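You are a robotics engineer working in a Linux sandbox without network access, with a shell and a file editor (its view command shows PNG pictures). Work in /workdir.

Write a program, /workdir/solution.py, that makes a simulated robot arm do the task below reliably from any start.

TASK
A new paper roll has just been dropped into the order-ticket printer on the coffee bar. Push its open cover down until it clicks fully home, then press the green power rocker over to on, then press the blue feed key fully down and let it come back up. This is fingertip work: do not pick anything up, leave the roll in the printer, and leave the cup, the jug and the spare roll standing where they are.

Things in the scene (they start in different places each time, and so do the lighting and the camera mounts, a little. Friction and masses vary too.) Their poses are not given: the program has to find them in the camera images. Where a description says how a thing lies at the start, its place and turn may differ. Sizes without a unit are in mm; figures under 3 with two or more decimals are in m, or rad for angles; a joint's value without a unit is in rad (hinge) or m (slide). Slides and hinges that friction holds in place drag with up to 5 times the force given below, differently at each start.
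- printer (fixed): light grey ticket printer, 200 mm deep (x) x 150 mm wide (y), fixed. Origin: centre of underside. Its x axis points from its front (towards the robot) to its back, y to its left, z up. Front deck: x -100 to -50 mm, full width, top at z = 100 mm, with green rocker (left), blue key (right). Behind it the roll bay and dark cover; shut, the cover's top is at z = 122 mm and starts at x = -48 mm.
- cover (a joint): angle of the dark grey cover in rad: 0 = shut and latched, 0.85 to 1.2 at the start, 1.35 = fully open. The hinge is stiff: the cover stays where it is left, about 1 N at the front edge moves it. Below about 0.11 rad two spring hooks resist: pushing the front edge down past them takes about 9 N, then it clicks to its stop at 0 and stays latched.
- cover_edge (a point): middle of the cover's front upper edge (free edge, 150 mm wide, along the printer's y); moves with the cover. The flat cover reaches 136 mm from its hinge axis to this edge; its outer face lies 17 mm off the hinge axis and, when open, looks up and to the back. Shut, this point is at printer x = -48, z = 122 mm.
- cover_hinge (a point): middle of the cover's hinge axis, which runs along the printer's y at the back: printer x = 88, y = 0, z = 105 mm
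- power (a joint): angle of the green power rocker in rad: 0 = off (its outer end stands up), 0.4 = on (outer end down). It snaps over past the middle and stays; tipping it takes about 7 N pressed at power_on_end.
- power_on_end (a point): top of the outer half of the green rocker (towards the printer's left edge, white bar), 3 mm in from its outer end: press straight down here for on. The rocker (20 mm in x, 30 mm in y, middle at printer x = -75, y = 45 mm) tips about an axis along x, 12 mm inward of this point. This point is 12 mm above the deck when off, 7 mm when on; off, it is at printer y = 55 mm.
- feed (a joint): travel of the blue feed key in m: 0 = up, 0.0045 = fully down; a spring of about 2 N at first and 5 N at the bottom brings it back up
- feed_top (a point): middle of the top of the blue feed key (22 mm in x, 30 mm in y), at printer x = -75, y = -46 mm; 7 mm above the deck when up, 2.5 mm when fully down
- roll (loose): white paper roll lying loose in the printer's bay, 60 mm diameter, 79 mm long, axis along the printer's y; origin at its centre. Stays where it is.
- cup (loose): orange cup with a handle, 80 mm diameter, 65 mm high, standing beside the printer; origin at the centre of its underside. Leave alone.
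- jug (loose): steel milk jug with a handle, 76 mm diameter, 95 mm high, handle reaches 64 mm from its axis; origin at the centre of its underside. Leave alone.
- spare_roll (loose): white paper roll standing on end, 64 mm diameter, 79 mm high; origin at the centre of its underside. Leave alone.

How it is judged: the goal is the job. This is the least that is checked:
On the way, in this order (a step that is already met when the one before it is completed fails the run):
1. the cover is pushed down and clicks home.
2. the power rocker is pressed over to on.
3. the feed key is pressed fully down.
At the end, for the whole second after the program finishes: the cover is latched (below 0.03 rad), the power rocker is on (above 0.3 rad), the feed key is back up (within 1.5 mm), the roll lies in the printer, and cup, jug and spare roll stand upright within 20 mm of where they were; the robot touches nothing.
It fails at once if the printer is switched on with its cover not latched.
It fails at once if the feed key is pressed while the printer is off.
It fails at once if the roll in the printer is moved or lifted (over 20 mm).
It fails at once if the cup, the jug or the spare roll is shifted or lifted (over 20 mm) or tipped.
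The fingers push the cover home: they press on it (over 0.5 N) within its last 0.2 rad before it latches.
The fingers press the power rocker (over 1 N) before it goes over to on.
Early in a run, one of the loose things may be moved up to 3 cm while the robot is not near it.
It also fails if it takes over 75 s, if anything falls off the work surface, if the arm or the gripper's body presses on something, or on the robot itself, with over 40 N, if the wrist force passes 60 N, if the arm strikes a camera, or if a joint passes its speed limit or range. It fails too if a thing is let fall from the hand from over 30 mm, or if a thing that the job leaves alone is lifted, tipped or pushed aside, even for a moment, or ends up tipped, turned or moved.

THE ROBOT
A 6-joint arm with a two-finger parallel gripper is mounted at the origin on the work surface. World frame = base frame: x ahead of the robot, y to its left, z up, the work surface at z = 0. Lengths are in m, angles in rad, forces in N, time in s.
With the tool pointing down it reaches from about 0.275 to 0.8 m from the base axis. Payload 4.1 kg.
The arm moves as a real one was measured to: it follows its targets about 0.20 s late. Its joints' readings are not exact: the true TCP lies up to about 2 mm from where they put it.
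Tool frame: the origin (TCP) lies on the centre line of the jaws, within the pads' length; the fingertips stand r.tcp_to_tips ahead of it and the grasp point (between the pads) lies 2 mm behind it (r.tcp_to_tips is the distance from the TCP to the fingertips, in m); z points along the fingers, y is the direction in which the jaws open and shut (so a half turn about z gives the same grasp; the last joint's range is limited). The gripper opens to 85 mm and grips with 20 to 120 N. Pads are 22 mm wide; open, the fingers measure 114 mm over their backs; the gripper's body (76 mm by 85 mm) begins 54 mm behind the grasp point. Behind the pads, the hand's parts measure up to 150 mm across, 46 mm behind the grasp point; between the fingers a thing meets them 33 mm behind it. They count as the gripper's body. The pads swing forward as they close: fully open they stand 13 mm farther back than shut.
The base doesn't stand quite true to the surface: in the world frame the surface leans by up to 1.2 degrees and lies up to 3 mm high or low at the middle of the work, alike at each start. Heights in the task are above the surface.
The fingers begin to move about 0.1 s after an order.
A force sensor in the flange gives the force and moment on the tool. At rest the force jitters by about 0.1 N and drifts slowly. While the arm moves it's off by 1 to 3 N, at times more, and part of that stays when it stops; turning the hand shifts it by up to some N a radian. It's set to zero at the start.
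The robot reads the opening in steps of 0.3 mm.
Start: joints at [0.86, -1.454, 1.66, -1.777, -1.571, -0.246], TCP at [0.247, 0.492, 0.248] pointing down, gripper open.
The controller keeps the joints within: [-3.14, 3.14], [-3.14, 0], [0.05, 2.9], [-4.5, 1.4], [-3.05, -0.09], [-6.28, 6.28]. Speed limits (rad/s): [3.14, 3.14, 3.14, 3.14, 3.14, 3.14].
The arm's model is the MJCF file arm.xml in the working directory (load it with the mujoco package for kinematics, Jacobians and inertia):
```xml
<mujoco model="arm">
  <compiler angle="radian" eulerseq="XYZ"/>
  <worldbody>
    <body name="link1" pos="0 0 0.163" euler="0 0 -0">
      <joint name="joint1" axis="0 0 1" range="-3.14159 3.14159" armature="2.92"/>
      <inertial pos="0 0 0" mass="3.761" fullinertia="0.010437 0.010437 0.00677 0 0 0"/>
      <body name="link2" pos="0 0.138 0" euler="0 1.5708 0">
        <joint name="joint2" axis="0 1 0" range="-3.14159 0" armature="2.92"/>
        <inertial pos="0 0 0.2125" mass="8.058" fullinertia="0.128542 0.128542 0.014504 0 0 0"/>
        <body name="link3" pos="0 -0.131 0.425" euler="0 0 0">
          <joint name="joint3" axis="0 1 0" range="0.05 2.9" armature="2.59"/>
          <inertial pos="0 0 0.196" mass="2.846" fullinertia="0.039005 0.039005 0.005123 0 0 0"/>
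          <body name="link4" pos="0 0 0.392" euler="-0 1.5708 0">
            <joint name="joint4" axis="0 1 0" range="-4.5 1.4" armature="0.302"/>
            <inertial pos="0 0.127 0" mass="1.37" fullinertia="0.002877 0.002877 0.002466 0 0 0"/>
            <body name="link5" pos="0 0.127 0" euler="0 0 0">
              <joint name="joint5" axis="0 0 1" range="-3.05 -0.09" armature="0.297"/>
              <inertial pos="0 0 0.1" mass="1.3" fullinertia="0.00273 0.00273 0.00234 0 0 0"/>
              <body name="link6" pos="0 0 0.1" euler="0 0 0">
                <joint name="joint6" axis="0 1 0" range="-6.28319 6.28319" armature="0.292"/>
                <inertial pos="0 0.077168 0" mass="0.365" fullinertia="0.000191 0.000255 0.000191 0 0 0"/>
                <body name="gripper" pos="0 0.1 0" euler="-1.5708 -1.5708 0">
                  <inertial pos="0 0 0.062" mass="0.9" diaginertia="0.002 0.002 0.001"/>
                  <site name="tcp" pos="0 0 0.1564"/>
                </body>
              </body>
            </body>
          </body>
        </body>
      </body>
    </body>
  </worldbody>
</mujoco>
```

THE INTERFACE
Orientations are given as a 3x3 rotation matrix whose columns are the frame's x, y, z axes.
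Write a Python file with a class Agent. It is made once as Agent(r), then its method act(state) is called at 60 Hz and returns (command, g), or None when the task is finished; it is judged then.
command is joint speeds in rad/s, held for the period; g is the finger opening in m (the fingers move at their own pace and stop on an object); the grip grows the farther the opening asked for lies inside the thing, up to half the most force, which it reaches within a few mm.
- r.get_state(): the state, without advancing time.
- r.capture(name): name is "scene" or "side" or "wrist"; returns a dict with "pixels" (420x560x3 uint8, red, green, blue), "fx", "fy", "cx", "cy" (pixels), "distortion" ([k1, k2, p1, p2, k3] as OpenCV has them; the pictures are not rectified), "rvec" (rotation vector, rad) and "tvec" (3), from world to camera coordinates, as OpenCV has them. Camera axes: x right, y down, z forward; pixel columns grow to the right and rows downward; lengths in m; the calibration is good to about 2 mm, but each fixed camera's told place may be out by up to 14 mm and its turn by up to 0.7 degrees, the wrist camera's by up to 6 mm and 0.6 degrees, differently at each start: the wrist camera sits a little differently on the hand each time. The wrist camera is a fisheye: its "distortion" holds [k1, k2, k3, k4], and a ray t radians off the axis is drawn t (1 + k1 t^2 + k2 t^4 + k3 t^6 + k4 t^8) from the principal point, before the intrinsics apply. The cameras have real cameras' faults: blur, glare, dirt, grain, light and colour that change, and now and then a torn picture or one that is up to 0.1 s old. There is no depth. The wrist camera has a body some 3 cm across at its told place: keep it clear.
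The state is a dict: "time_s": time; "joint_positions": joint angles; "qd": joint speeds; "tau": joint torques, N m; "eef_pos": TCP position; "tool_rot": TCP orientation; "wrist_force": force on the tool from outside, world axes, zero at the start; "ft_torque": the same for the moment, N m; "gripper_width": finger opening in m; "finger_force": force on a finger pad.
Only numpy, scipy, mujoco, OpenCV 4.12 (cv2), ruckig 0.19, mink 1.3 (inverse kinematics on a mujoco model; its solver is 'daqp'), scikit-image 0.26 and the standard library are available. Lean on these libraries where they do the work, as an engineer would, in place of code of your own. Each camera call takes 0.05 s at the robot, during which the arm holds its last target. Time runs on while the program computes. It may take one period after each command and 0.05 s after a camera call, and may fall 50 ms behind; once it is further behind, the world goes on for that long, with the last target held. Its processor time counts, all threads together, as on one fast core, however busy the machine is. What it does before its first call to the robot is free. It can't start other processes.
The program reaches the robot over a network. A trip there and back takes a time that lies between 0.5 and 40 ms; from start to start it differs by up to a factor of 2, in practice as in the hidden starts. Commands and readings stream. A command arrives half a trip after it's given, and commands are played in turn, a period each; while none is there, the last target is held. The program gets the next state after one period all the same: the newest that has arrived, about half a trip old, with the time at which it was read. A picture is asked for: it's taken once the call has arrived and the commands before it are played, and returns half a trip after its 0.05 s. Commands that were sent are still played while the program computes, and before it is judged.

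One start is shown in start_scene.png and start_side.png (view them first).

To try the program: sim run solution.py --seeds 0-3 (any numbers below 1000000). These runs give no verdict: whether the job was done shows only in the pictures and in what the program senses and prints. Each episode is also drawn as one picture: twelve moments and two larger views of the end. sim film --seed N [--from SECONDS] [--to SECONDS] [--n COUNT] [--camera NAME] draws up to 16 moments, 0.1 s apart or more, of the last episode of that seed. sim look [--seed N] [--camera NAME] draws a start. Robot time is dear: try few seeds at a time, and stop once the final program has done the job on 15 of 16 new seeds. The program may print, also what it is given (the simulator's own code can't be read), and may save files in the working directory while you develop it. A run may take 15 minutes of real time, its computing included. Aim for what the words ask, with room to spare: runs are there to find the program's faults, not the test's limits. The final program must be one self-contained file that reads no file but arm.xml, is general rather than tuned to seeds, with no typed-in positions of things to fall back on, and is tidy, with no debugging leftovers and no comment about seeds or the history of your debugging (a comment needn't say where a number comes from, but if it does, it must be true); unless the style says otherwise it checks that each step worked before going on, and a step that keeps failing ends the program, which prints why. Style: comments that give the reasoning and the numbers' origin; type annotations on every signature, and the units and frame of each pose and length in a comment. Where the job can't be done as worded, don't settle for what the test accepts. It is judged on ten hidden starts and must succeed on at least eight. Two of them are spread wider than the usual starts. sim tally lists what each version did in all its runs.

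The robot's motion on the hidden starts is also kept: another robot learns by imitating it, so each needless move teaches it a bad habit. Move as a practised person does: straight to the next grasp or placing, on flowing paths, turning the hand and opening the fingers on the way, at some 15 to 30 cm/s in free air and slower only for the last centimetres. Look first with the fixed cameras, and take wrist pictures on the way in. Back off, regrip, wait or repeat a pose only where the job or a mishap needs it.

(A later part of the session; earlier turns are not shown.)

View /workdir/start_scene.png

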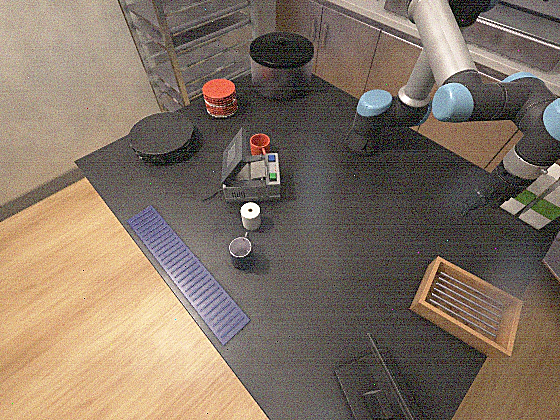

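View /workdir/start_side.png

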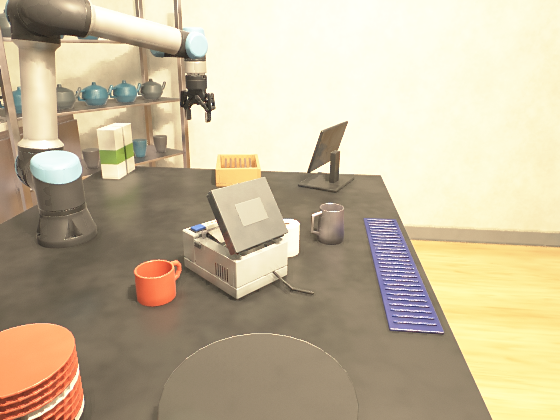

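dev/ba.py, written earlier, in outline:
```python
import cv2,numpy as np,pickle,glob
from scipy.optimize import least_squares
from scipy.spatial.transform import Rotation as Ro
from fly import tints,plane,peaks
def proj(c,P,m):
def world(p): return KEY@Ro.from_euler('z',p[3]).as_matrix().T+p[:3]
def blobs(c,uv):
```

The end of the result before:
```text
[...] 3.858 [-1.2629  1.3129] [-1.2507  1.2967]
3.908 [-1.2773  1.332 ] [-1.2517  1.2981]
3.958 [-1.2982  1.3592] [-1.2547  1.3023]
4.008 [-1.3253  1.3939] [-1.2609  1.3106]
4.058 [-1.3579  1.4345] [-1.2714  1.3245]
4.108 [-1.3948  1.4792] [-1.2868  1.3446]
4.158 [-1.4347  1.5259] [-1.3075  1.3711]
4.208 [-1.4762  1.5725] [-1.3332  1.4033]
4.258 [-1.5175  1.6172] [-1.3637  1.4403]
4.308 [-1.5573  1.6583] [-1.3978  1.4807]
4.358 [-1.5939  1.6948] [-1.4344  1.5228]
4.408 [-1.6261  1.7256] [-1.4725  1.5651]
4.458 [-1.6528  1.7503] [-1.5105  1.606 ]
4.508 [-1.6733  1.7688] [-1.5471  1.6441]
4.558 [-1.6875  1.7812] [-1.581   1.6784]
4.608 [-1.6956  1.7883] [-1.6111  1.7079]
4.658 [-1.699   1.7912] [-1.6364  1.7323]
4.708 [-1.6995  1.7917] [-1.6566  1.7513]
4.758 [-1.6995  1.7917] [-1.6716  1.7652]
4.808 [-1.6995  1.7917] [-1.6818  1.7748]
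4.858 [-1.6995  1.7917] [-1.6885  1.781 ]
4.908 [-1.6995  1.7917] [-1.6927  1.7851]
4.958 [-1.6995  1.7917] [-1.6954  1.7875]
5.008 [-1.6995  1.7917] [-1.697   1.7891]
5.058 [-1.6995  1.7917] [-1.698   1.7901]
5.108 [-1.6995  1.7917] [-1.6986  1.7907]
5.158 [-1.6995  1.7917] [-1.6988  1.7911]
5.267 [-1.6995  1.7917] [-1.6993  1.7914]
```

```bash
cd /workdir; cat > dev/outline.py <<'E'
# back-project the fingertip outline, read off the close-ups, onto the tool plane x = 11 mm
import pickle,glob,numpy as np,cv2
from scipy.optimize import least_squares
from ba import proj
F=sorted(glob.glob('data/f_*'))
M=np.array([[2.5,-4.01,-1.36,.98,4.62,1.74],[-3.59,-4.81,-1.63,.37,8.56,.96],[-2.32,-6.19,-2.1,-.48,.55,-2.53]])/1e3
PTS=[[(112,118),(335,115),(64,435),(335,436),(345,190),(415,190),(452,235),(462,430),(203,116),(246,116)],
[(210,133),(432,133),(189,457),(454,457),(440,213),(518,213),(558,258),(130,214),(90,258),(60,470),(294,133),(348,133)],
[(203,133),(413,133),(166,452),(426,452),(420,211),(495,211),(530,250),(125,211),(80,255),(287,130),(332,130)]]
for f,m,pts in zip(F,M,PTS):
    _,_,c,a,b=pickle.load(open(f,'rb'))[1][-1]
    print([tuple((least_squares(lambda y:proj(c,(b['tool_rot']@np.r_[.011,y]+b['eef_pos'])[None],m)[0]-(np.array(p)/7-.5+[230,255]),[0,.01]).x*1e3).round(1).tolist()) for p in pts])
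E
python dev/outline.py; python -c "
import mink,inspect;print(inspect.signature(mink.solve_ik),inspect.signature(mink.FrameTask.__init__))"
```

```text
[(-7.6, 12.7), (6.1, 13.2), (-7.4, -21.0), (6.1, -20.9), (6.7, 4.0), (10.7, 3.9), (12.7, -1.2), (12.4, -20.4), (-2.0, 13.1), (0.6, 13.1)]
[(-7.0, 12.3), (6.5, 12.2), (-6.7, -21.7), (6.4, -21.7), (6.6, 2.5), (11.2, 2.4), (13.1, -2.6), (-11.3, 2.4), (-13.2, -2.6), (-13.1, -22.9), (-1.9, 12.3), (1.4, 12.3)]
[(-7.5, 14.5), (5.6, 14.7), (-7.6, -19.5), (5.5, -19.3), (5.8, 5.0), (10.2, 5.0), (12.0, 0.5), (-11.6, 4.8), (-13.8, -0.3), (-2.2, 15.0), (0.6, 15.0)]
(configuration: mink.configuration.Configuration, tasks: Sequence[mink.tasks.task.BaseTask], dt: float, solver: str, damping: float = 1e-12, safety_break: bool = False, limits: Optional[Sequence[mink.limits.limit.Limit]] = None, constraints: Optional[Sequence[mink.tasks.task.Task]] = None, **kwargs) -> numpy.ndarray (self, frame_name: 'str | int', frame_type: 'str', position_cost: 'npt.ArrayLike', orientation_cost: 'npt.ArrayLike', gain: 'float' = 1.0, lm_damping: 'float' = 0.0)
```

```bash
cd /workdir; cat > solution.py <<'E'
"""Shut the ticket printer's cover, switch it on and press its feed key, with shut fingertips.

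The green rocker and the blue key are the only small, strongly coloured pair on the bar, and
together they fix the printer's pose. A fixed camera gives it to about 2 cm, wrist pictures on the
way in to about 2 mm. Each press ends on force and is checked by its force and its depth.

Units are m, rad, N and s unless said otherwise. Frames:
  world    the robot's base frame
  printer  origin in the middle of its underside, x to its back, y to its left, z up
  tool     origin at the TCP, z along the fingers, y across the jaws, x towards the wrist camera
A "pose" is [x, y, z, yaw] in the world frame. The hand always points down; its pose is that of
the middle of its fingertips, with the heading of the tool's x axis as yaw.
"""
from collections.abc import Callable, Generator, Iterator
from dataclasses import dataclass
from typing import Any

import cv2
import mink
import mujoco
import numpy as np
from scipy.interpolate import CubicSpline
from scipy.optimize import least_squares
from scipy.spatial.transform import Rotation

Array = np.ndarray
Picture = dict[str, Any]
Command = tuple[Array, float]  # joint speeds (rad/s), finger opening (m)
Motion = Generator[Command, None, Any]

DT = 1 / 60  # control period, s
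UP = np.array([0.0, 0.0, 1.0, 0.0])  # world z, as a change of pose

# The printer, from the task's description (printer frame, m and rad).
HINGE_X, HINGE_Z = 0.088, 0.105
COVER_LENGTH, COVER_HALF_WIDTH = 0.136, 0.075
COVER_FACE = 0.017  # outer face, off the hinge axis
COVER_TOP = 0.122  # height of the outer face when shut
COVER_THICKNESS = 0.022  # shut, it spans from the deck's height (0.100) to COVER_TOP
COVER_OPEN = 1.35
ROCKER_OFF_TOP, ROCKER_ON_TOP = 0.112, 0.107
FEED_UP_TOP, FEED_DOWN_TOP = 0.107, 0.1025
# Middles of the green and the blue blob. Some of a key's side shows in its blob, so the middle
# lies a little below the key's top.
KEYS = np.array([[-0.075, 0.045, 0.107], [-0.075, -0.046, 0.1055]])
KEY_SPACING = 0.091

# Where the fingertips press (printer frame, m).
PAD_HALF_WIDTH = 0.011  # along x; across the shut jaws (y) the tips measure 13.4 mm in pictures
PUSH_RADIUS = 0.120  # hinge to the pads' leading edge: long lever, 16 mm in from the cover's edge
PUSH_Y = 0.030  # on the side the hand comes from and the rocker lies on
# The tips must cover the rocker's outer end (y = 58 mm) but not its axis (45 mm), or they would
# hold it level. With their middle at 58.5 mm their inner edge has 6 mm to spare either way.
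ROCKER_XY = np.array([-0.075, 0.0585])
FEED_XY = np.array([-0.075, -0.046])

# The shut fingertips as the wrist camera sees them, measured in its pictures: the edges of one
# finger as (y, z) pairs on the tool frame's plane x = PAD_HALF_WIDTH, m. The other is its mirror.
TIP_POINT = np.array([PAD_HALF_WIDTH, 0.0, 0.0132])
FINGER_EDGES = 1e-3 * np.array([
    [[0.0, 13.2], [6.7, 13.2]], [[6.7, 13.2], [6.7, -20.7]], [[1.5, 13.2], [1.5, -20.7]],
    [[6.7, 3.8], [11.1, 3.8]], [[11.1, 3.8], [12.9, -1.2]], [[12.9, -1.2], [12.9, -20.7]],
    [[1.5, -20.7], [6.7, -20.7]]])

# Speeds (m/s) and accelerations (m/s^2) of the fingertips.
FREE_SPEED, SWEEP_SPEED, HOP_SPEED = 0.30, 0.15, 0.20
ACCELERATION = 0.7  # along and across the path; the arm's lag then cuts a bend by under 5 mm
# The arm runs on for a moment after a stop is felt, so the last millimetres go slowly.
LATCH_SPEED, KEY_SPEED = 0.012, 0.008
BUMP_FORCE = 25.0  # N; more than this outside a press is a collision
TRIES = 3


class StepFailed(Exception):
    """A step did not work and cannot be put right; the message says why."""


# ---------------------------------------------------------------------------------- geometry


def to_world(printer: Array, points: Array) -> Array:
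    """Printer-frame points (m) in the world frame, for the given printer pose."""
    c, s = np.cos(printer[3]), np.sin(printer[3])
    return np.asarray(points) @ np.array([[c, s, 0], [-s, c, 0], [0, 0, 1]]) + printer[:3]


def to_printer(printer: Array, points: Array) -> Array:
    """World points (m) in the frame of the printer at the given pose."""
    c, s = np.cos(printer[3]), np.sin(printer[3])
    return (points - printer[:3]) @ np.array([[c, -s, 0], [s, c, 0], [0, 0, 1]])


def on_cover(angle: float, radius: float, y: float, off: float = COVER_FACE) -> Array:
    """Printer-frame point (m) `radius` along the cover and `off` outwards from its hinge axis."""
    c, s = np.cos(angle), np.sin(angle)
    return np.array([HINGE_X - radius * c + off * s, y, HINGE_Z + radius * s + off * c])


def pose_from_keys(keys: Array) -> Array:
    """Printer pose (world) that puts its green and blue key at these two world points (m)."""
    left = keys[0] - keys[1]
    pose = np.array([0.0, 0.0, 0.0, np.arctan2(-left[0], left[1])])
    pose[:3] = (keys - to_world(pose, KEYS)).mean(axis=0)
    return pose


# ------------------------------------------------------------------------------------ vision


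class View:
    """A picture with its camera's model.

    A `mount` is the camera's true pose in its told frame: shift (m), then rotation vector (rad).
    """

    def __init__(self, picture: Picture, fisheye: bool) -> None:
        self.pixels = picture["pixels"]
        self.lens = cv2.fisheye if fisheye else cv2
        self.matrix = np.array([[picture["fx"], 0, picture["cx"]],
                                [0, picture["fy"], picture["cy"]], [0, 0, 1.0]])
        self.distortion = np.asarray(picture["distortion"], float)
        self.rotation = cv2.Rodrigues(np.asarray(picture["rvec"], float))[0]  # world to camera
        self.centre = -self.rotation.T @ picture["tvec"]  # world, m

    def project(self, points: Array, mount: Array = np.zeros(6)) -> Array:
        """Pixels (column, row) of world points (m)."""
        local = (points - self.centre) @ self.rotation.T - mount[:3]
        pixels = self.lens.projectPoints(local.reshape(-1, 1, 3), -mount[3:], np.zeros(3),
                                         self.matrix, self.distortion)[0]
        return pixels.reshape(-1, 2)

    def on_key_plane(self, pixels: Array) -> Array:
        """World points (m) at the keys' height that are seen at these pixels."""
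        flat = self.lens.undistortPoints(pixels.reshape(-1, 1, 2).astype(float), self.matrix,
                                         self.distortion).reshape(-1, 2)
        rays = np.c_[flat, np.ones(len(flat))] @ self.rotation
        return self.centre + rays * ((KEYS[:, 2].mean() - self.centre[2]) / rays[:, 2:])

    def gradient(self) -> Array:
        """Brightness gradient (along columns, along rows), root-compressed so that a faint edge
        that fits all along counts for more than a strong one that fits in part."""
        grey = cv2.cvtColor(self.pixels, cv2.COLOR_RGB2GRAY).astype(np.float32)
        grey = cv2.GaussianBlur(grey, (0, 0), 1.0)
        gx, gy = cv2.Sobel(grey, -1, 1, 0), cv2.Sobel(grey, -1, 0, 1)
        scale = 1 / np.sqrt(cv2.magnitude(gx, gy) + 4.0)
        return cv2.merge([gx * scale, gy * scale])


@dataclass
class Blob:
    """A patch of one colour, laid onto the plane of the keys."""
    middle: Array  # world, m
    outline: Array  # world, m
    strength: float  # grey levels by which its colour stands out


def key_tints(view: View) -> list[Array]:
    """How green and how blue each pixel is, with the colour cast taken out (the bar is grey)."""
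    image = cv2.GaussianBlur(view.pixels.astype(np.float32), (0, 0), 1.3)
    grey = np.median(image[140:340:4, 140:420:4].reshape(-1, 3), axis=0) + 1
    red, green, blue = (c * float(grey.mean() / g) for c, g in zip(cv2.split(image), grey))
    # Overexposure turns the blue key cyan, so a little more blue than green has to do.
    return [np.maximum(np.minimum(green - red, green - blue), 0),
            np.maximum(np.minimum(blue - red, 2.5 * (blue - green)), 0)]


def find_blobs(view: View, tint: Array, size: int, near: Callable[[Array], Array]) -> list[Blob]:
    """The strongest patches under `size` pixels wide whose world position `near` accepts."""
    kernel = np.ones((size, size), np.uint8)
    tint = cv2.morphologyEx(np.minimum(tint, 255).astype(np.uint8), cv2.MORPH_TOPHAT, kernel)
    rows, columns = np.nonzero((tint == cv2.dilate(tint, kernel)) & (tint > 12))
    if not len(rows):
        return []
    wanted = near(view.on_key_plane(np.c_[columns, rows]))
    rows, columns = rows[wanted], columns[wanted]
    blobs, taken = [], np.zeros(tint.shape, bool)
    for k in np.argsort(tint[rows, columns])[::-1]:
        row, column = rows[k], columns[k]
        if taken[row, column]:
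            continue
        top, left = max(row - size, 0), max(column - size, 0)
        window = np.s_[top:row + size, left:column + size]
        # A low threshold keeps both halves of the rocker, which catch the light differently.
        labels = cv2.connectedComponents((tint[window] > 0.4 * tint[row, column]).view(np.uint8))[1]
        patch = labels == labels[row - top, column - left]
        taken[window] |= patch
        hull = cv2.convexHull(cv2.findNonZero(patch.view(np.uint8))) + [left, top]
        outline = view.on_key_plane(hull)
        moments = cv2.moments((1e3 * outline[:, :2]).astype(np.float32))  # in mm
        if 100 < moments["m00"] < 2500:  # a key's top has 600 to 660 mm^2
            middle = 1e-3 * np.array([moments["m10"], moments["m01"]]) / moments["m00"]
            blobs.append(Blob(np.r_[middle, outline[0, 2]], outline, float(tint[row, column])))
        if len(blobs) == 4:
            break
    return blobs


def find_keys(view: View, size: int, near: Callable[[Array], Array]) -> tuple[Blob, Blob] | None:
    """The strongest green and blue blob that lie as the keys do, with the front to the robot."""
    greens, blues = (find_blobs(view, tint, size, near) for tint in key_tints(view))
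    best, best_score = None, 0.0
    for green in greens:
        for blue in blues:
            pose = pose_from_keys(np.array([green.middle, blue.middle]))
            misfit = (np.linalg.norm(green.middle - blue.middle) - KEY_SPACING) / 0.02
            score = np.sqrt(green.strength * blue.strength) * (1 - misfit**2)
            if score > max(best_score, 18.0) and pose[:2] @ [np.cos(pose[3]), np.sin(pose[3])] > 0:
                best, best_score = (green, blue), score
    return best


def within_reach(points: Array) -> Array:
    """Which world points (m) lie ahead of the robot, within its reach with the tool down."""
    distance = np.hypot(points[:, 0], points[:, 1])
    return (points[:, 0] > 0.1) & (distance > 0.275) & (distance < 0.8)


def edge_samples(view: View, edges: Array, count: int, mount: Array) -> tuple[Array, Array]:
    """Pixels along straight edges (pairs of world points, m) and the edges' unit normals there."""
    share = np.linspace(0.08, 0.92, count)[None, :, None]
    points = edges[:, :1] + share * (edges[:, 1:] - edges[:, :1])
    pixels = view.project(points.reshape(-1, 3), mount).reshape(len(edges), count, 2)
    along = np.gradient(pixels, axis=1)
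    along /= np.linalg.norm(along, axis=2, keepdims=True) + 1e-9
    return pixels.reshape(-1, 2), (along[..., ::-1] * [1, -1]).reshape(-1, 2)


def edge_strength(gradient: Array, pixels: Array, normals: Array) -> Array:
    """Size of the gradient across the edge at each pixel (a grid of them); 0 off the picture."""
    values = cv2.remap(gradient, pixels.astype(np.float32), None, cv2.INTER_LINEAR)
    return np.abs(values[..., 0] * normals[..., 0] + values[..., 1] * normals[..., 1])


@dataclass
class Sighting:
    """A wrist picture that shows both keys."""
    view: View
    gradient: Array
    keys: Array  # pixels of the green and the blue key's middle
    pose: Array  # printer pose (world) by this picture alone, with the camera as told


class PrinterFinder:
    """Estimates the printer's pose from wrist pictures, along with the camera's mounting error.

    That error (6 mm, 0.6 degrees) would use up the rocker's whole tolerance. The shut fingertips
    are in every picture at a known place on the hand, and so they measure it.
    """

    # How far the fingertips may lie from their told place in the picture: 6 mm at 0.16 m and
    # 0.6 degrees make 18 pixels, and the rest is to spare.
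    SHIFTS = np.stack(np.meshgrid(np.arange(-26, 27), np.arange(-26, 27)), axis=-1).reshape(-1, 2)

    def __init__(self, pose: Array, camera_in_tool: tuple[Array, Array]) -> None:
        self.pose = pose  # printer, world
        self.mount = np.zeros(6)
        self.camera_rotation, self.camera_centre = camera_in_tool  # camera to tool; tool frame, m
        self.sightings: list[Sighting] = []
        self.finger_votes = np.zeros(len(self.SHIFTS))
        self.felt_height: float | None = None  # world z of the printer's origin, by touch, m

    def tool_to_world(self, view: View, points: Array) -> Array:
        """Tool-frame points (m) in the world frame at the moment of this wrist picture."""
        return (points - self.camera_centre) @ self.camera_rotation @ view.rotation + view.centre

    def add(self, view: View) -> None:
        """Use a wrist picture taken with the fingers shut."""
        gradient = view.gradient()
        edges = np.insert(np.r_[FINGER_EDGES, FINGER_EDGES * [-1, 1]], 0, PAD_HALF_WIDTH, axis=2)
        pixels, normals = edge_samples(view, self.tool_to_world(view, edges), 8, np.zeros(6))
        self.finger_votes += edge_strength(gradient, self.SHIFTS[:, None] + pixels, normals).sum(1)

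        deck = to_world(self.pose, KEYS).mean(axis=0)
        pair = find_keys(view, 61, lambda points: np.linalg.norm(points - deck, axis=1) < 0.13)
        if pair is None:
            return
        keys = np.array([blob.middle for blob in pair])
        pose = pose_from_keys(keys)
        # A key that is partly hidden or washed out looks too small, and its middle is off.
        sizes = np.array([np.ptp(to_printer(pose, blob.outline)[:, :2], axis=0) for blob in pair])
        if np.all((sizes > [0.016, 0.025]) & (sizes < [0.032, 0.040])):
            self.sightings.append(Sighting(view, gradient, view.project(keys), pose))

    def agreed(self) -> list[Sighting]:
        """The largest group of sightings within 6 mm of one of them. A torn picture, or an old
        one taken on the move, falls outside it."""
        decks = np.array([to_world(s.pose, KEYS).mean(axis=0) for s in self.sightings])
        groups = [np.linalg.norm(decks - deck, axis=1) < 0.006 for deck in decks]
        return [s for s, inside in zip(self.sightings, max(groups, key=sum, default=[])) if inside]

    def fit(self) -> bool:
        """Update the pose and the mount; False if no two pictures agree."""
        sightings = self.agreed()
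        if len(sightings) < 2:
            return False
        view = sightings[0].view
        tip = self.tool_to_world(view, TIP_POINT[None])
        tip_pixel = view.project(tip)[0] + self.SHIFTS[self.finger_votes.argmax()]
        # Spreads: a little over half of the mount's and the surface's stated limits.
        mount_spread = np.array([0.0035] * 3 + [0.006] * 3)
        height, height_spread = (0.0, 0.005) if self.felt_height is None else (self.felt_height, 0.001)

        def residuals(x: Array) -> Array:
            keys, mount = to_world(x[:4], KEYS), x[4:]
            seen = [s.view.project(keys, mount) - s.keys for s in sightings]
            return np.r_[np.ravel(seen), view.project(tip, mount)[0] - tip_pixel,  # good to a pixel
                         mount / mount_spread, (x[2] - height) / height_spread]

        x = least_squares(residuals, np.r_[sightings[-1].pose, self.mount], method="lm", xtol=1e-4).x
        self.pose, self.mount = x[:4], x[4:]
        return True

    def cover_angle(self) -> float:
        """The open cover's angle (rad)."""
        return COVER_OPEN


# ------------------------------------------------------------------------------------ motion


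def plan(poses: Array, speeds: list[float], velocity: Array, end_speed: float) -> Array:
    """Hand poses (world), one per period, along a spline through `poses`.

    `speeds` caps each stretch between two poses, `velocity` is the hand's at the first pose (per
    second), and the path ends at `end_speed`; all in m/s.
    """
    knots = np.r_[0, np.cumsum(np.linalg.norm(np.diff(poses[:, :3], axis=0), axis=1) + 1e-6)]
    speed = np.linalg.norm(velocity[:3])
    start = (1, velocity / speed) if speed > 0.05 else "natural"
    spline = CubicSpline(knots, poses, bc_type=(start, "natural"))
    u = np.linspace(0, knots[-1], max(int(knots[-1] / 0.001), 20))
    first, second = spline(u, 1)[:, :3], spline(u, 2)[:, :3]
    stretch = np.linalg.norm(first, axis=1)
    curvature = np.linalg.norm(np.cross(first, second), axis=1) / stretch**3
    length = np.r_[0, np.cumsum(np.diff(u) * (stretch[1:] + stretch[:-1]) / 2)]
    limit = np.array(speeds)[np.searchsorted(knots[1:-1], u)] ** 2  # squared speed from here on
    limit = np.minimum(limit, ACCELERATION / (curvature + 1e-9))
    limit[0], limit[-1] = speed**2, end_speed**2
    gain = 2 * ACCELERATION * length  # v^2 may change by this much along the path
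    limit = np.minimum.accumulate(limit - gain) + gain
    limit = np.minimum.accumulate((limit + gain)[::-1])[::-1] - gain
    profile = np.sqrt(np.maximum(limit, 1e-8))
    times = np.r_[0, np.cumsum(2 * np.diff(length) / (profile[1:] + profile[:-1]))]
    ticks = np.linspace(0, times[-1], int(np.ceil(times[-1] / DT)) + 1)[1:]
    return spline(CubicSpline(times, u)(ticks))


class Arm:
    """Turns hand poses into joint speeds, keeping track of the controller's joint targets."""

    def __init__(self, tcp_to_tips: float) -> None:
        model = mujoco.MjModel.from_xml_path("arm.xml")
        self.tcp_to_tips = tcp_to_tips
        self.joints = mink.Configuration(model)
        self.task = mink.FrameTask("tcp", "site", position_cost=1.0, orientation_cost=0.3)
        fastest = {model.joint(j).name: 2.5 for j in range(model.njnt)}  # of the 3.14 rad/s allowed
        self.limits = [mink.ConfigurationLimit(model), mink.VelocityLimit(model, fastest)]
        self.target = np.zeros(4)  # hand pose last asked for, world
        self.velocity = np.zeros(4)  # its change per second

    def hand_pose(self, state: dict[str, Any]) -> Array:
        """The measured hand pose (world)."""
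        rotation = state["tool_rot"]
        tips = state["eef_pos"] + self.tcp_to_tips * rotation[:, 2]
        return np.r_[tips, np.arctan2(rotation[1, 0], rotation[0, 0])]

    def start(self, state: dict[str, Any]) -> None:
        """Take over the arm where it stands."""
        self.joints.update(state["joint_positions"])
        self.target = self.hand_pose(state)

    def command(self, pose: Array) -> Command:
        """The command that moves the target to this hand pose (world), fingers shut."""
        c, s = np.cos(pose[3]), np.sin(pose[3])
        rotation = mink.SO3.from_matrix(np.array([[c, s, 0], [s, -c, 0], [0, 0, -1.0]]))
        tcp = pose[:3] + [0, 0, self.tcp_to_tips]
        self.task.set_target(mink.SE3.from_rotation_and_translation(rotation, tcp))
        speeds = mink.solve_ik(self.joints, [self.task], DT, "daqp", damping=1e-6, limits=self.limits)
        self.joints.integrate_inplace(speeds, DT)
        self.target, self.velocity = pose, (pose - self.target) / DT
        return speeds, 0.0


@dataclass
class Press:
    """What the fingertips felt on their way down."""
    heights: Array  # printer frame, m
    forces: Array  # upwards, N
    stopped: bool  # whether the force asked for was reached


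class Agent:
    """Runs the job as a generator that yields one command per period."""

    def __init__(self, r: Any) -> None:
        self.robot = r
        self.arm = Arm(r.tcp_to_tips)
        self.state: dict[str, Any] = {}
        self.finder: PrinterFinder
        self.lifts: list[float] = []  # upward force in each period so far, N
        self.job = self.run()

    def act(self, state: dict[str, Any]) -> Command | None:
        """The next command, or None when the job is over."""
        self.state = state
        self.lifts.append(state["wrist_force"][2])
        return next(self.job, None)

    def run(self) -> Iterator[Command]:
        """The whole job."""
        self.arm.start(self.state)
        try:
            self.find_printer()
            yield from self.shut_cover()
            yield from self.switch_on()
            yield from self.press_feed()
        except StepFailed as failure:
            print(f"Stopped: {failure}")
        else:
            print("Done: cover latched, power on, feed key pressed.")
        yield from self.withdraw()

    # ---- moving

    def hand_at(self, point: Array) -> Array:
        """Hand pose (world) square to the printer, with the tips at a printer-frame point (m)."""
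        return np.r_[to_world(self.finder.pose, point), self.finder.pose[3]]

    def tips(self) -> Array:
        """The measured place of the fingertips (printer frame, m)."""
        return to_printer(self.finder.pose, self.arm.hand_pose(self.state)[:3])

    def path(self, points: list[Array], speeds: list[float], end_speed: float = 0.0) -> Array:
        """Hand poses (world) from the present target on through printer-frame points (m)."""
        poses = np.array([self.arm.target] + [self.hand_at(point) for point in points])
        return plan(poses, speeds, self.arm.velocity, end_speed)

    def follow(self, poses: Array) -> Motion:
        """Move along hand poses (world), one per period."""
        for pose in poses:
            yield self.arm.command(pose)

    def press(self, speed: float, force: float, lowest: float) -> Generator[Command, None, Press]:
        """Go straight down at `speed` (m/s) until `force` (N) or `lowest` (printer z, m)."""
        rest = float(np.median(self.lifts[-20:]))
        heights, forces = [], []
        while True:
            heights.append(self.tips()[2])
            forces.append(self.lifts[-1] - rest)
            stopped = forces[-1] > force
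            if stopped or heights[-1] < lowest or self.arm.target[2] - self.finder.pose[2] < lowest - 0.01:
                self.arm.velocity = np.zeros(4)
                return Press(np.array(heights), np.array(forces), stopped)
            yield self.arm.command(self.arm.target - UP * speed * DT)

    def withdraw(self) -> Motion:
        """Lift the hand clear and let the lagging arm arrive."""
        poses = np.array([self.arm.target, self.arm.target + 0.04 * UP])
        yield from self.follow(plan(poses, [HOP_SPEED], np.zeros(4), 0.0))
        yield from self.follow(np.tile(self.arm.target, (12, 1)))

    # ---- the steps

    def find_printer(self) -> None:
        """Get the printer's rough pose from a fixed camera."""
        wrist = View(self.robot.capture("wrist"), fisheye=True)
        tool = self.state["tool_rot"]
        camera_in_tool = (tool.T @ wrist.rotation.T, tool.T @ (wrist.centre - self.state["eef_pos"]))
        for name in ("scene", "side") * TRIES:
            pictures = [self.robot.capture(name) for _ in range(3)]
            pictures[0]["pixels"] = np.median([p["pixels"] for p in pictures], axis=0)
            pair = find_keys(View(pictures[0], fisheye=False), 17, within_reach)
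            if pair is not None:
                pose = pose_from_keys(np.array([blob.middle for blob in pair]))
                self.finder = PrinterFinder(pose, camera_in_tool)
                return
        raise StepFailed("no fixed camera shows the printer's keys")

    def sweep(self, angle: float) -> tuple[list[Array], list[float]]:
        """Printer-frame points (m) and speeds from above the cover, round behind it, to its hooks."""
        lead = np.array([PAD_HALF_WIDTH, 0, 0])
        edge = on_cover(angle, COVER_LENGTH, PUSH_Y)
        behind = on_cover(angle, PUSH_RADIUS, PUSH_Y) + lead
        points = [np.array([behind[0] + 0.008, PUSH_Y + 0.03, edge[2] + 0.018]),
                  behind + [0.012, 0.003, 0.004]]
        points += [on_cover(a, PUSH_RADIUS, PUSH_Y) + lead for a in np.linspace(angle - 0.15, 0.13, 7)]
        return points, [FREE_SPEED] + [SWEEP_SPEED] * 8

    def shut_cover(self) -> Motion:
        """Come in over the keys, hook behind the cover and push it round and home."""
        start = to_printer(self.finder.pose, self.arm.target[:3])
        above = on_cover(COVER_OPEN, COVER_LENGTH, PUSH_Y) + [0, 0, 0.03]
        back = (start - above) / np.linalg.norm(start - above)
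        look = above + 0.13 * back
        look[0], look[2] = min(look[0], 0.0), above[2]
        points, speeds = self.sweep(COVER_OPEN)
        poses = self.path([look] + points, [FREE_SPEED] + speeds)
        last = int(np.linalg.norm(poses[:, :3] - self.hand_at(look)[:3], axis=1).argmin()) + 6
        done = 0
        for tick in (last - 16, last - 8, last):
            yield from self.follow(poses[done:tick])
            done = tick
            self.finder.add(View(self.robot.capture("wrist"), fisheye=True))
        yield from self.follow(poses[done:done + 1])
        if not self.finder.fit():
            raise StepFailed("the wrist camera does not show the keys")
        yield from self.follow(poses[done + 1:done + 2])
        yield from self.follow(self.path(*self.sweep(self.finder.cover_angle()), LATCH_SPEED))
        press = yield from self.press(LATCH_SPEED, 22.0, COVER_TOP - 0.008)
        if not press.stopped:
            raise StepFailed("cover")
        self.finder.felt_height = self.finder.pose[2] + press.heights[-1] - COVER_TOP
        self.finder.fit()

    def switch_on(self) -> Motion:
        """Hop over the cover's front edge and tip the rocker."""
        here = self.tips()
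        points = [np.array([here[0] - 0.006, here[1] + 0.003, COVER_TOP + 0.010]),
                  np.r_[ROCKER_XY + [0.006, -0.003], COVER_TOP + 0.009], np.r_[ROCKER_XY, ROCKER_OFF_TOP + 0.004]]
        yield from self.follow(self.path(points, [HOP_SPEED] * 3, KEY_SPEED))
        press = yield from self.press(KEY_SPEED, 14.0, 0.103)
        if not press.stopped:
            raise StepFailed("rocker")

    def press_feed(self) -> Motion:
        """Hop across the deck and press the feed key to its stop."""
        points = [np.r_[ROCKER_XY - [0, 0.006], 0.122], np.r_[(ROCKER_XY + FEED_XY) / 2, 0.130],
                  np.r_[FEED_XY + [0, 0.006], 0.121], np.r_[FEED_XY, FEED_UP_TOP + 0.003]]
        yield from self.follow(self.path(points, [HOP_SPEED] * 4, KEY_SPEED))
        press = yield from self.press(KEY_SPEED, 12.0, 0.098)
        if not press.stopped:
            raise StepFailed("feed")
E
cat > dev/tail.py <<'E'

# ---- development logging
import pickle as _pk, time as _tm
_Base=Agent
class _R:
    def __init__(s,r,a): s.r=r;s.a=a;s.tcp_to_tips=r.tcp_to_tips
    def capture(s,n):
        c=s.r.capture(n);s.a.pics.append((n,dict(c),s.a.state));return c
    def get_state(s): return s.r.get_state()
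class Agent(_Base):
    def __init__(s,r):
        s.pics=[];s.log=[];s.presses=[];super().__init__(_R(r,s))
    def press(s,*a,**k):
        n=len(s.log);p=yield from super().press(*a,**k);s.presses.append((n,len(s.log),vars(p),s.finder.pose.copy()));return p
    def act(s,st):
        t=_tm.process_time();c=super().act(st);f=getattr(s,'finder',None)
        s.log.append((st,s.arm.target.copy(),None if f is None else f.pose.copy(),_tm.process_time()-t,c))
        if c is None:
            for n in('wrist','side'): s.robot.capture(n)
            name='data/r_%d.pkl'%(1e3*_tm.time())
            if f: print(name,'pose',(f.pose*1e3).round(1),'mount',(f.mount*1e3).round(1),'seen',len(f.sightings),len(f.agreed()))
            _pk.dump((s.log,s.pics,s.presses),open(name,'wb'))
        return c
E
cat > dev/off.py <<'E'
import sys;sys.path.insert(0,'.')
import pickle,glob,numpy as np,time
from solution import *
np.set_printoptions(precision=1,suppress=True,linewidth=160)
for f in sorted(glob.glob('data/f_*')):
    log,pics=pickle.load(open(f,'rb'));st=log[0][0]
    for k in (1,0):
        pair=find_keys(View(pics[k][2],False),17,within_reach);pose=pose_from_keys(np.array([b.middle for b in pair]));print(pose*1e3)
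    w=View(pics[2][2],True);T=st['tool_rot'];F=PrinterFinder(pose,(T.T@w.rotation.T,T.T@(w.centre-st['eef_pos'])))
    for p in pics[3:5]:
        t=time.time();F.add(View(p[2],True));print(time.time()-t,len(F.sightings))
    t=time.time();print(F.fit(),F.pose*1e3,F.mount*1e3,F.SHIFTS[F.finger_votes.argmax()],time.time()-t,[s.pose*1e3 for s in F.sightings])
E
python dev/off.py
```

```text
[554.9  16.2   0.  595.1]
[559.9  55.2  -0.  650.7]
0.016542673110961914 1
0.01362156867980957 2
True [546.4  47.   -2.6 627.2] [ 3.4 -4.1 -0.3  1.6  2.8  0.6] [-9 10] 0.0032243728637695312 [array([540.1,  49.8,   0. , 638.1]), array([539.7,  49.7,   0. , 641.5])]
[ 554.   -67.     0.  -392.5]
[ 544.7  -48.7   -0.  -485.2]
0.01418614387512207 1
0.015538692474365234 2
True [ 553.8  -47.4   -7.9 -491.4] [-2.7 -5.7 -2.4  1.6  1.4  1.8] [ 6 13] 0.0027475357055664062 [array([ 552.9,  -43.9,    0. , -480.9]), array([ 552.9,  -44.7,    0. , -473.8])]
[ 549.6   44.8    0.  -117.2]
[ 536.7   58.3   -0.  -150.8]
0.011554479598999023 1
0.013905525207519531 2
True [ 537.8   42.1   -3.9 -159.6] [-1.4 -5.4 -0.8  1.8  1.2  0.5] [ 3 13] 0.002893686294555664 [array([ 533.6,   44. ,    0. , -149.4]), array([ 533.8,   44.5,    0. , -145.2])]
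```

```bash
cd /workdir; cat > dev/go.sh <<'E'
cd /workdir; cat solution.py dev/tail.py > dev/logged.py; sim run dev/logged.py --seeds $1
E
cat > dev/plot.py <<'E'
import sys;sys.path.insert(0,'.')
import pickle,glob,numpy as np,cv2
from solution import to_printer
def panel(series,xr,yr,title,w=440,h=260):
    im=np.full((h,w,3),255,np.uint8);X=lambda x:(np.asarray(x)-xr[0])/(xr[1]-xr[0])*(w-40)+35;Y=lambda y:h-20-(np.asarray(y)-yr[0])/(yr[1]-yr[0])*(h-35)
    for v in np.linspace(*xr,6): cv2.line(im,(int(X(v)),0),(int(X(v)),h),(230,)*3);cv2.putText(im,'%.4g'%v,(int(X(v))-22,h-4),0,.38,(0,0,0))
    for v in np.linspace(*yr,6): cv2.line(im,(30,int(Y(v))),(w,int(Y(v))),(230,)*3);cv2.putText(im,'%.3g'%v,(0,int(Y(v))+3),0,.38,(0,0,0))
    for (x,y),c in zip(series,[(200,0,0),(0,0,220),(0,150,0),(0,0,0),(150,0,150)]*4): cv2.polylines(im,[np.c_[X(x),Y(y)].astype(np.int32)],False,c,1,cv2.LINE_AA)
    cv2.putText(im,title,(40,12),0,.45,(0,0,0));return im
rows=[]
for f in (sys.argv[2:] or sorted(glob.glob('data/r_*'))[-int(sys.argv[1]):]):
    log,pics,pr=pickle.load(open(f,'rb'));pose=log[-1][2]
    t=np.array([l[0]['time_s'] for l in log]);P=1e3*to_printer(pose,np.array([l[0]['eef_pos']+.017*l[0]['tool_rot'][:,2] for l in log]));F=np.array([l[0]['wrist_force'] for l in log])
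    V=np.linalg.norm(P[3:]-P[:-3],axis=1)/(t[3:]-t[:-3]+1e-9)
    row=[panel([(t,F[:,2]),(t,F[:,0]),(t,F[:,1]),(t[3:],V/10)],(0,t[-1]),(-10,40),f[-9:]+' Fz Fx Fy v cm/s'),panel([(P[:,0],P[:,2]),(P[:,1],P[:,2])],(-150,250),(80,300),'xz, yz'),
     panel([(P[a-15:b+20,2],F[a-15:b+20,2]) for a,b,_,_ in pr[:1]],(115,145),(-5,45),'latch'),panel([(P[a-15:b+20,2],F[a-15:b+20,2]) for a,b,_,_ in pr[1:]],(98,118),(-5,25),'keys')]
    rows.append(np.hstack(row));print(f,'slow ticks',[(i,round(l[3],3)) for i,l in enumerate(log) if l[3]>.016])
cv2.imwrite('data/m.png',np.vstack(rows))
E
sh dev/go.sh 0-1; python dev/plot.py 2
```

View /workdir/data/m.png

```text
seed 0: ran (12.27 s)
  peaks (forces smoothed over 0.04 s; joint_speed as a share of its limit): {'wrist_N': 44.34, 'joint_speed': 0.23}
  printed:
    Done: cover latched, power on, feed key pressed.
    data/r_1799220303030.pkl pose [ 555.3  -47.2   -3.4 -493.3] mount [-2.6 -5.3 -2.1  3.5  0.9  2.6] seen 3 3
seed 1: ran (11.17 s)
  peaks (forces smoothed over 0.04 s; joint_speed as a share of its limit): {'wrist_N': 46.07, 'joint_speed': 0.22}
  printed:
    Done: cover latched, power on, feed key pressed.
    data/r_1799220302184.pkl pose [547.2  46.8  -2.6 625.8] mount [ 3.2 -4.3 -1.5  1.2  4.5  2.4] seen 3 3
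seed 0 drawn, picture: /workdir/pics/film_7_0.png
seed 1 drawn, picture: /workdir/pics/film_7_1.png
2 run
data/r_1799220302184.pkl slow ticks [(0, 0.055), (90, 0.019), (98, 0.019)]
data/r_1799220303030.pkl slow ticks [(0, 0.06), (120, 0.019), (128, 0.019)]
```

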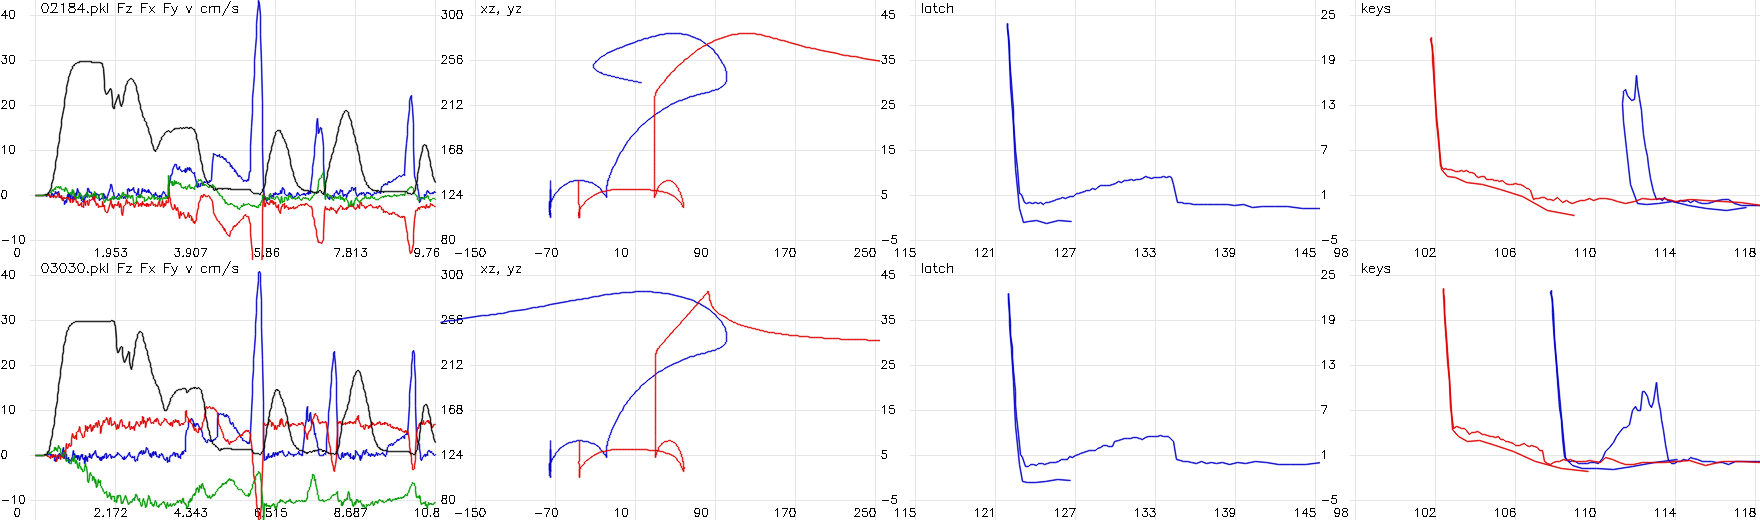

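```bash
cd /workdir; cat > dev/ang.py <<'E'
import sys;sys.path.insert(0,'.')
import pickle,glob,numpy as np,time
from solution import *
from plotlib import panel
A=np.arange(.7,1.4,.0125);rows=[]
def edges(a):
    c=lambda r,y,o=COVER_FACE:on_cover(a,r,y,o);L,W=COVER_LENGTH,COVER_HALF_WIDTH;lo=COVER_FACE-COVER_THICKNESS
    return np.array([[c(L,W),c(L,-W)],[c(L,W,lo),c(L,-W,lo)],[c(L,W),c(0,W)],[c(L,-W),c(0,-W)],[c(L,W,lo),c(0,W,lo)]])
for f in sorted(glob.glob('data/r_*'))[-int(sys.argv[1]):]:
    log,pics,pr=pickle.load(open(f,'rb'));st=log[0][0];W=[View(c,True) for n,c,_ in pics if n=='wrist'];w=W[0];T=st['tool_rot']
    F=PrinterFinder(log[1][2],(T.T@w.rotation.T,T.T@(w.centre-st['eef_pos'])))
    for v in W[1:4]:F.add(v)
    F.fit();S=0
    for s in F.agreed():
        p,n=edge_samples(s.view,to_world(F.pose,np.concatenate([edges(a) for a in A])),16,F.mount)
        S=S+edge_strength(s.gradient,p.reshape(len(A),-1,2),n.reshape(len(A),-1,2)).reshape(len(A),5,16).mean(2)/3
    a=A[S.sum(1).argmax()];I=[]
    for v in W[1:4]:
        im=v.pixels[...,::-1].copy()
        for q in np.r_[edge_samples(v,to_world(F.pose,edges(a)),10,F.mount)[0],v.project(to_world(F.pose,KEYS),F.mount),v.project(F.tool_to_world(v,TIP_POINT[None]),F.mount)]: cv2.circle(im,tuple(np.round(q).astype(int).tolist()),1,(0,0,255),-1)
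        I.append(im[:380,180:])
    rows.append(np.hstack(I+[panel([(A,S[:,k]) for k in range(5)]+[(A,S.sum(1))],(.7,1.4),(0,25),'%.2f'%a,h=380)]))
cv2.imwrite('data/m2.png',np.vstack(rows))
E
sed -n '1,9p' dev/plot.py > dev/plotlib.py; python dev/ang.py 2
```

View /workdir/data/m2.png

View /workdir/pics/film_7_0.png

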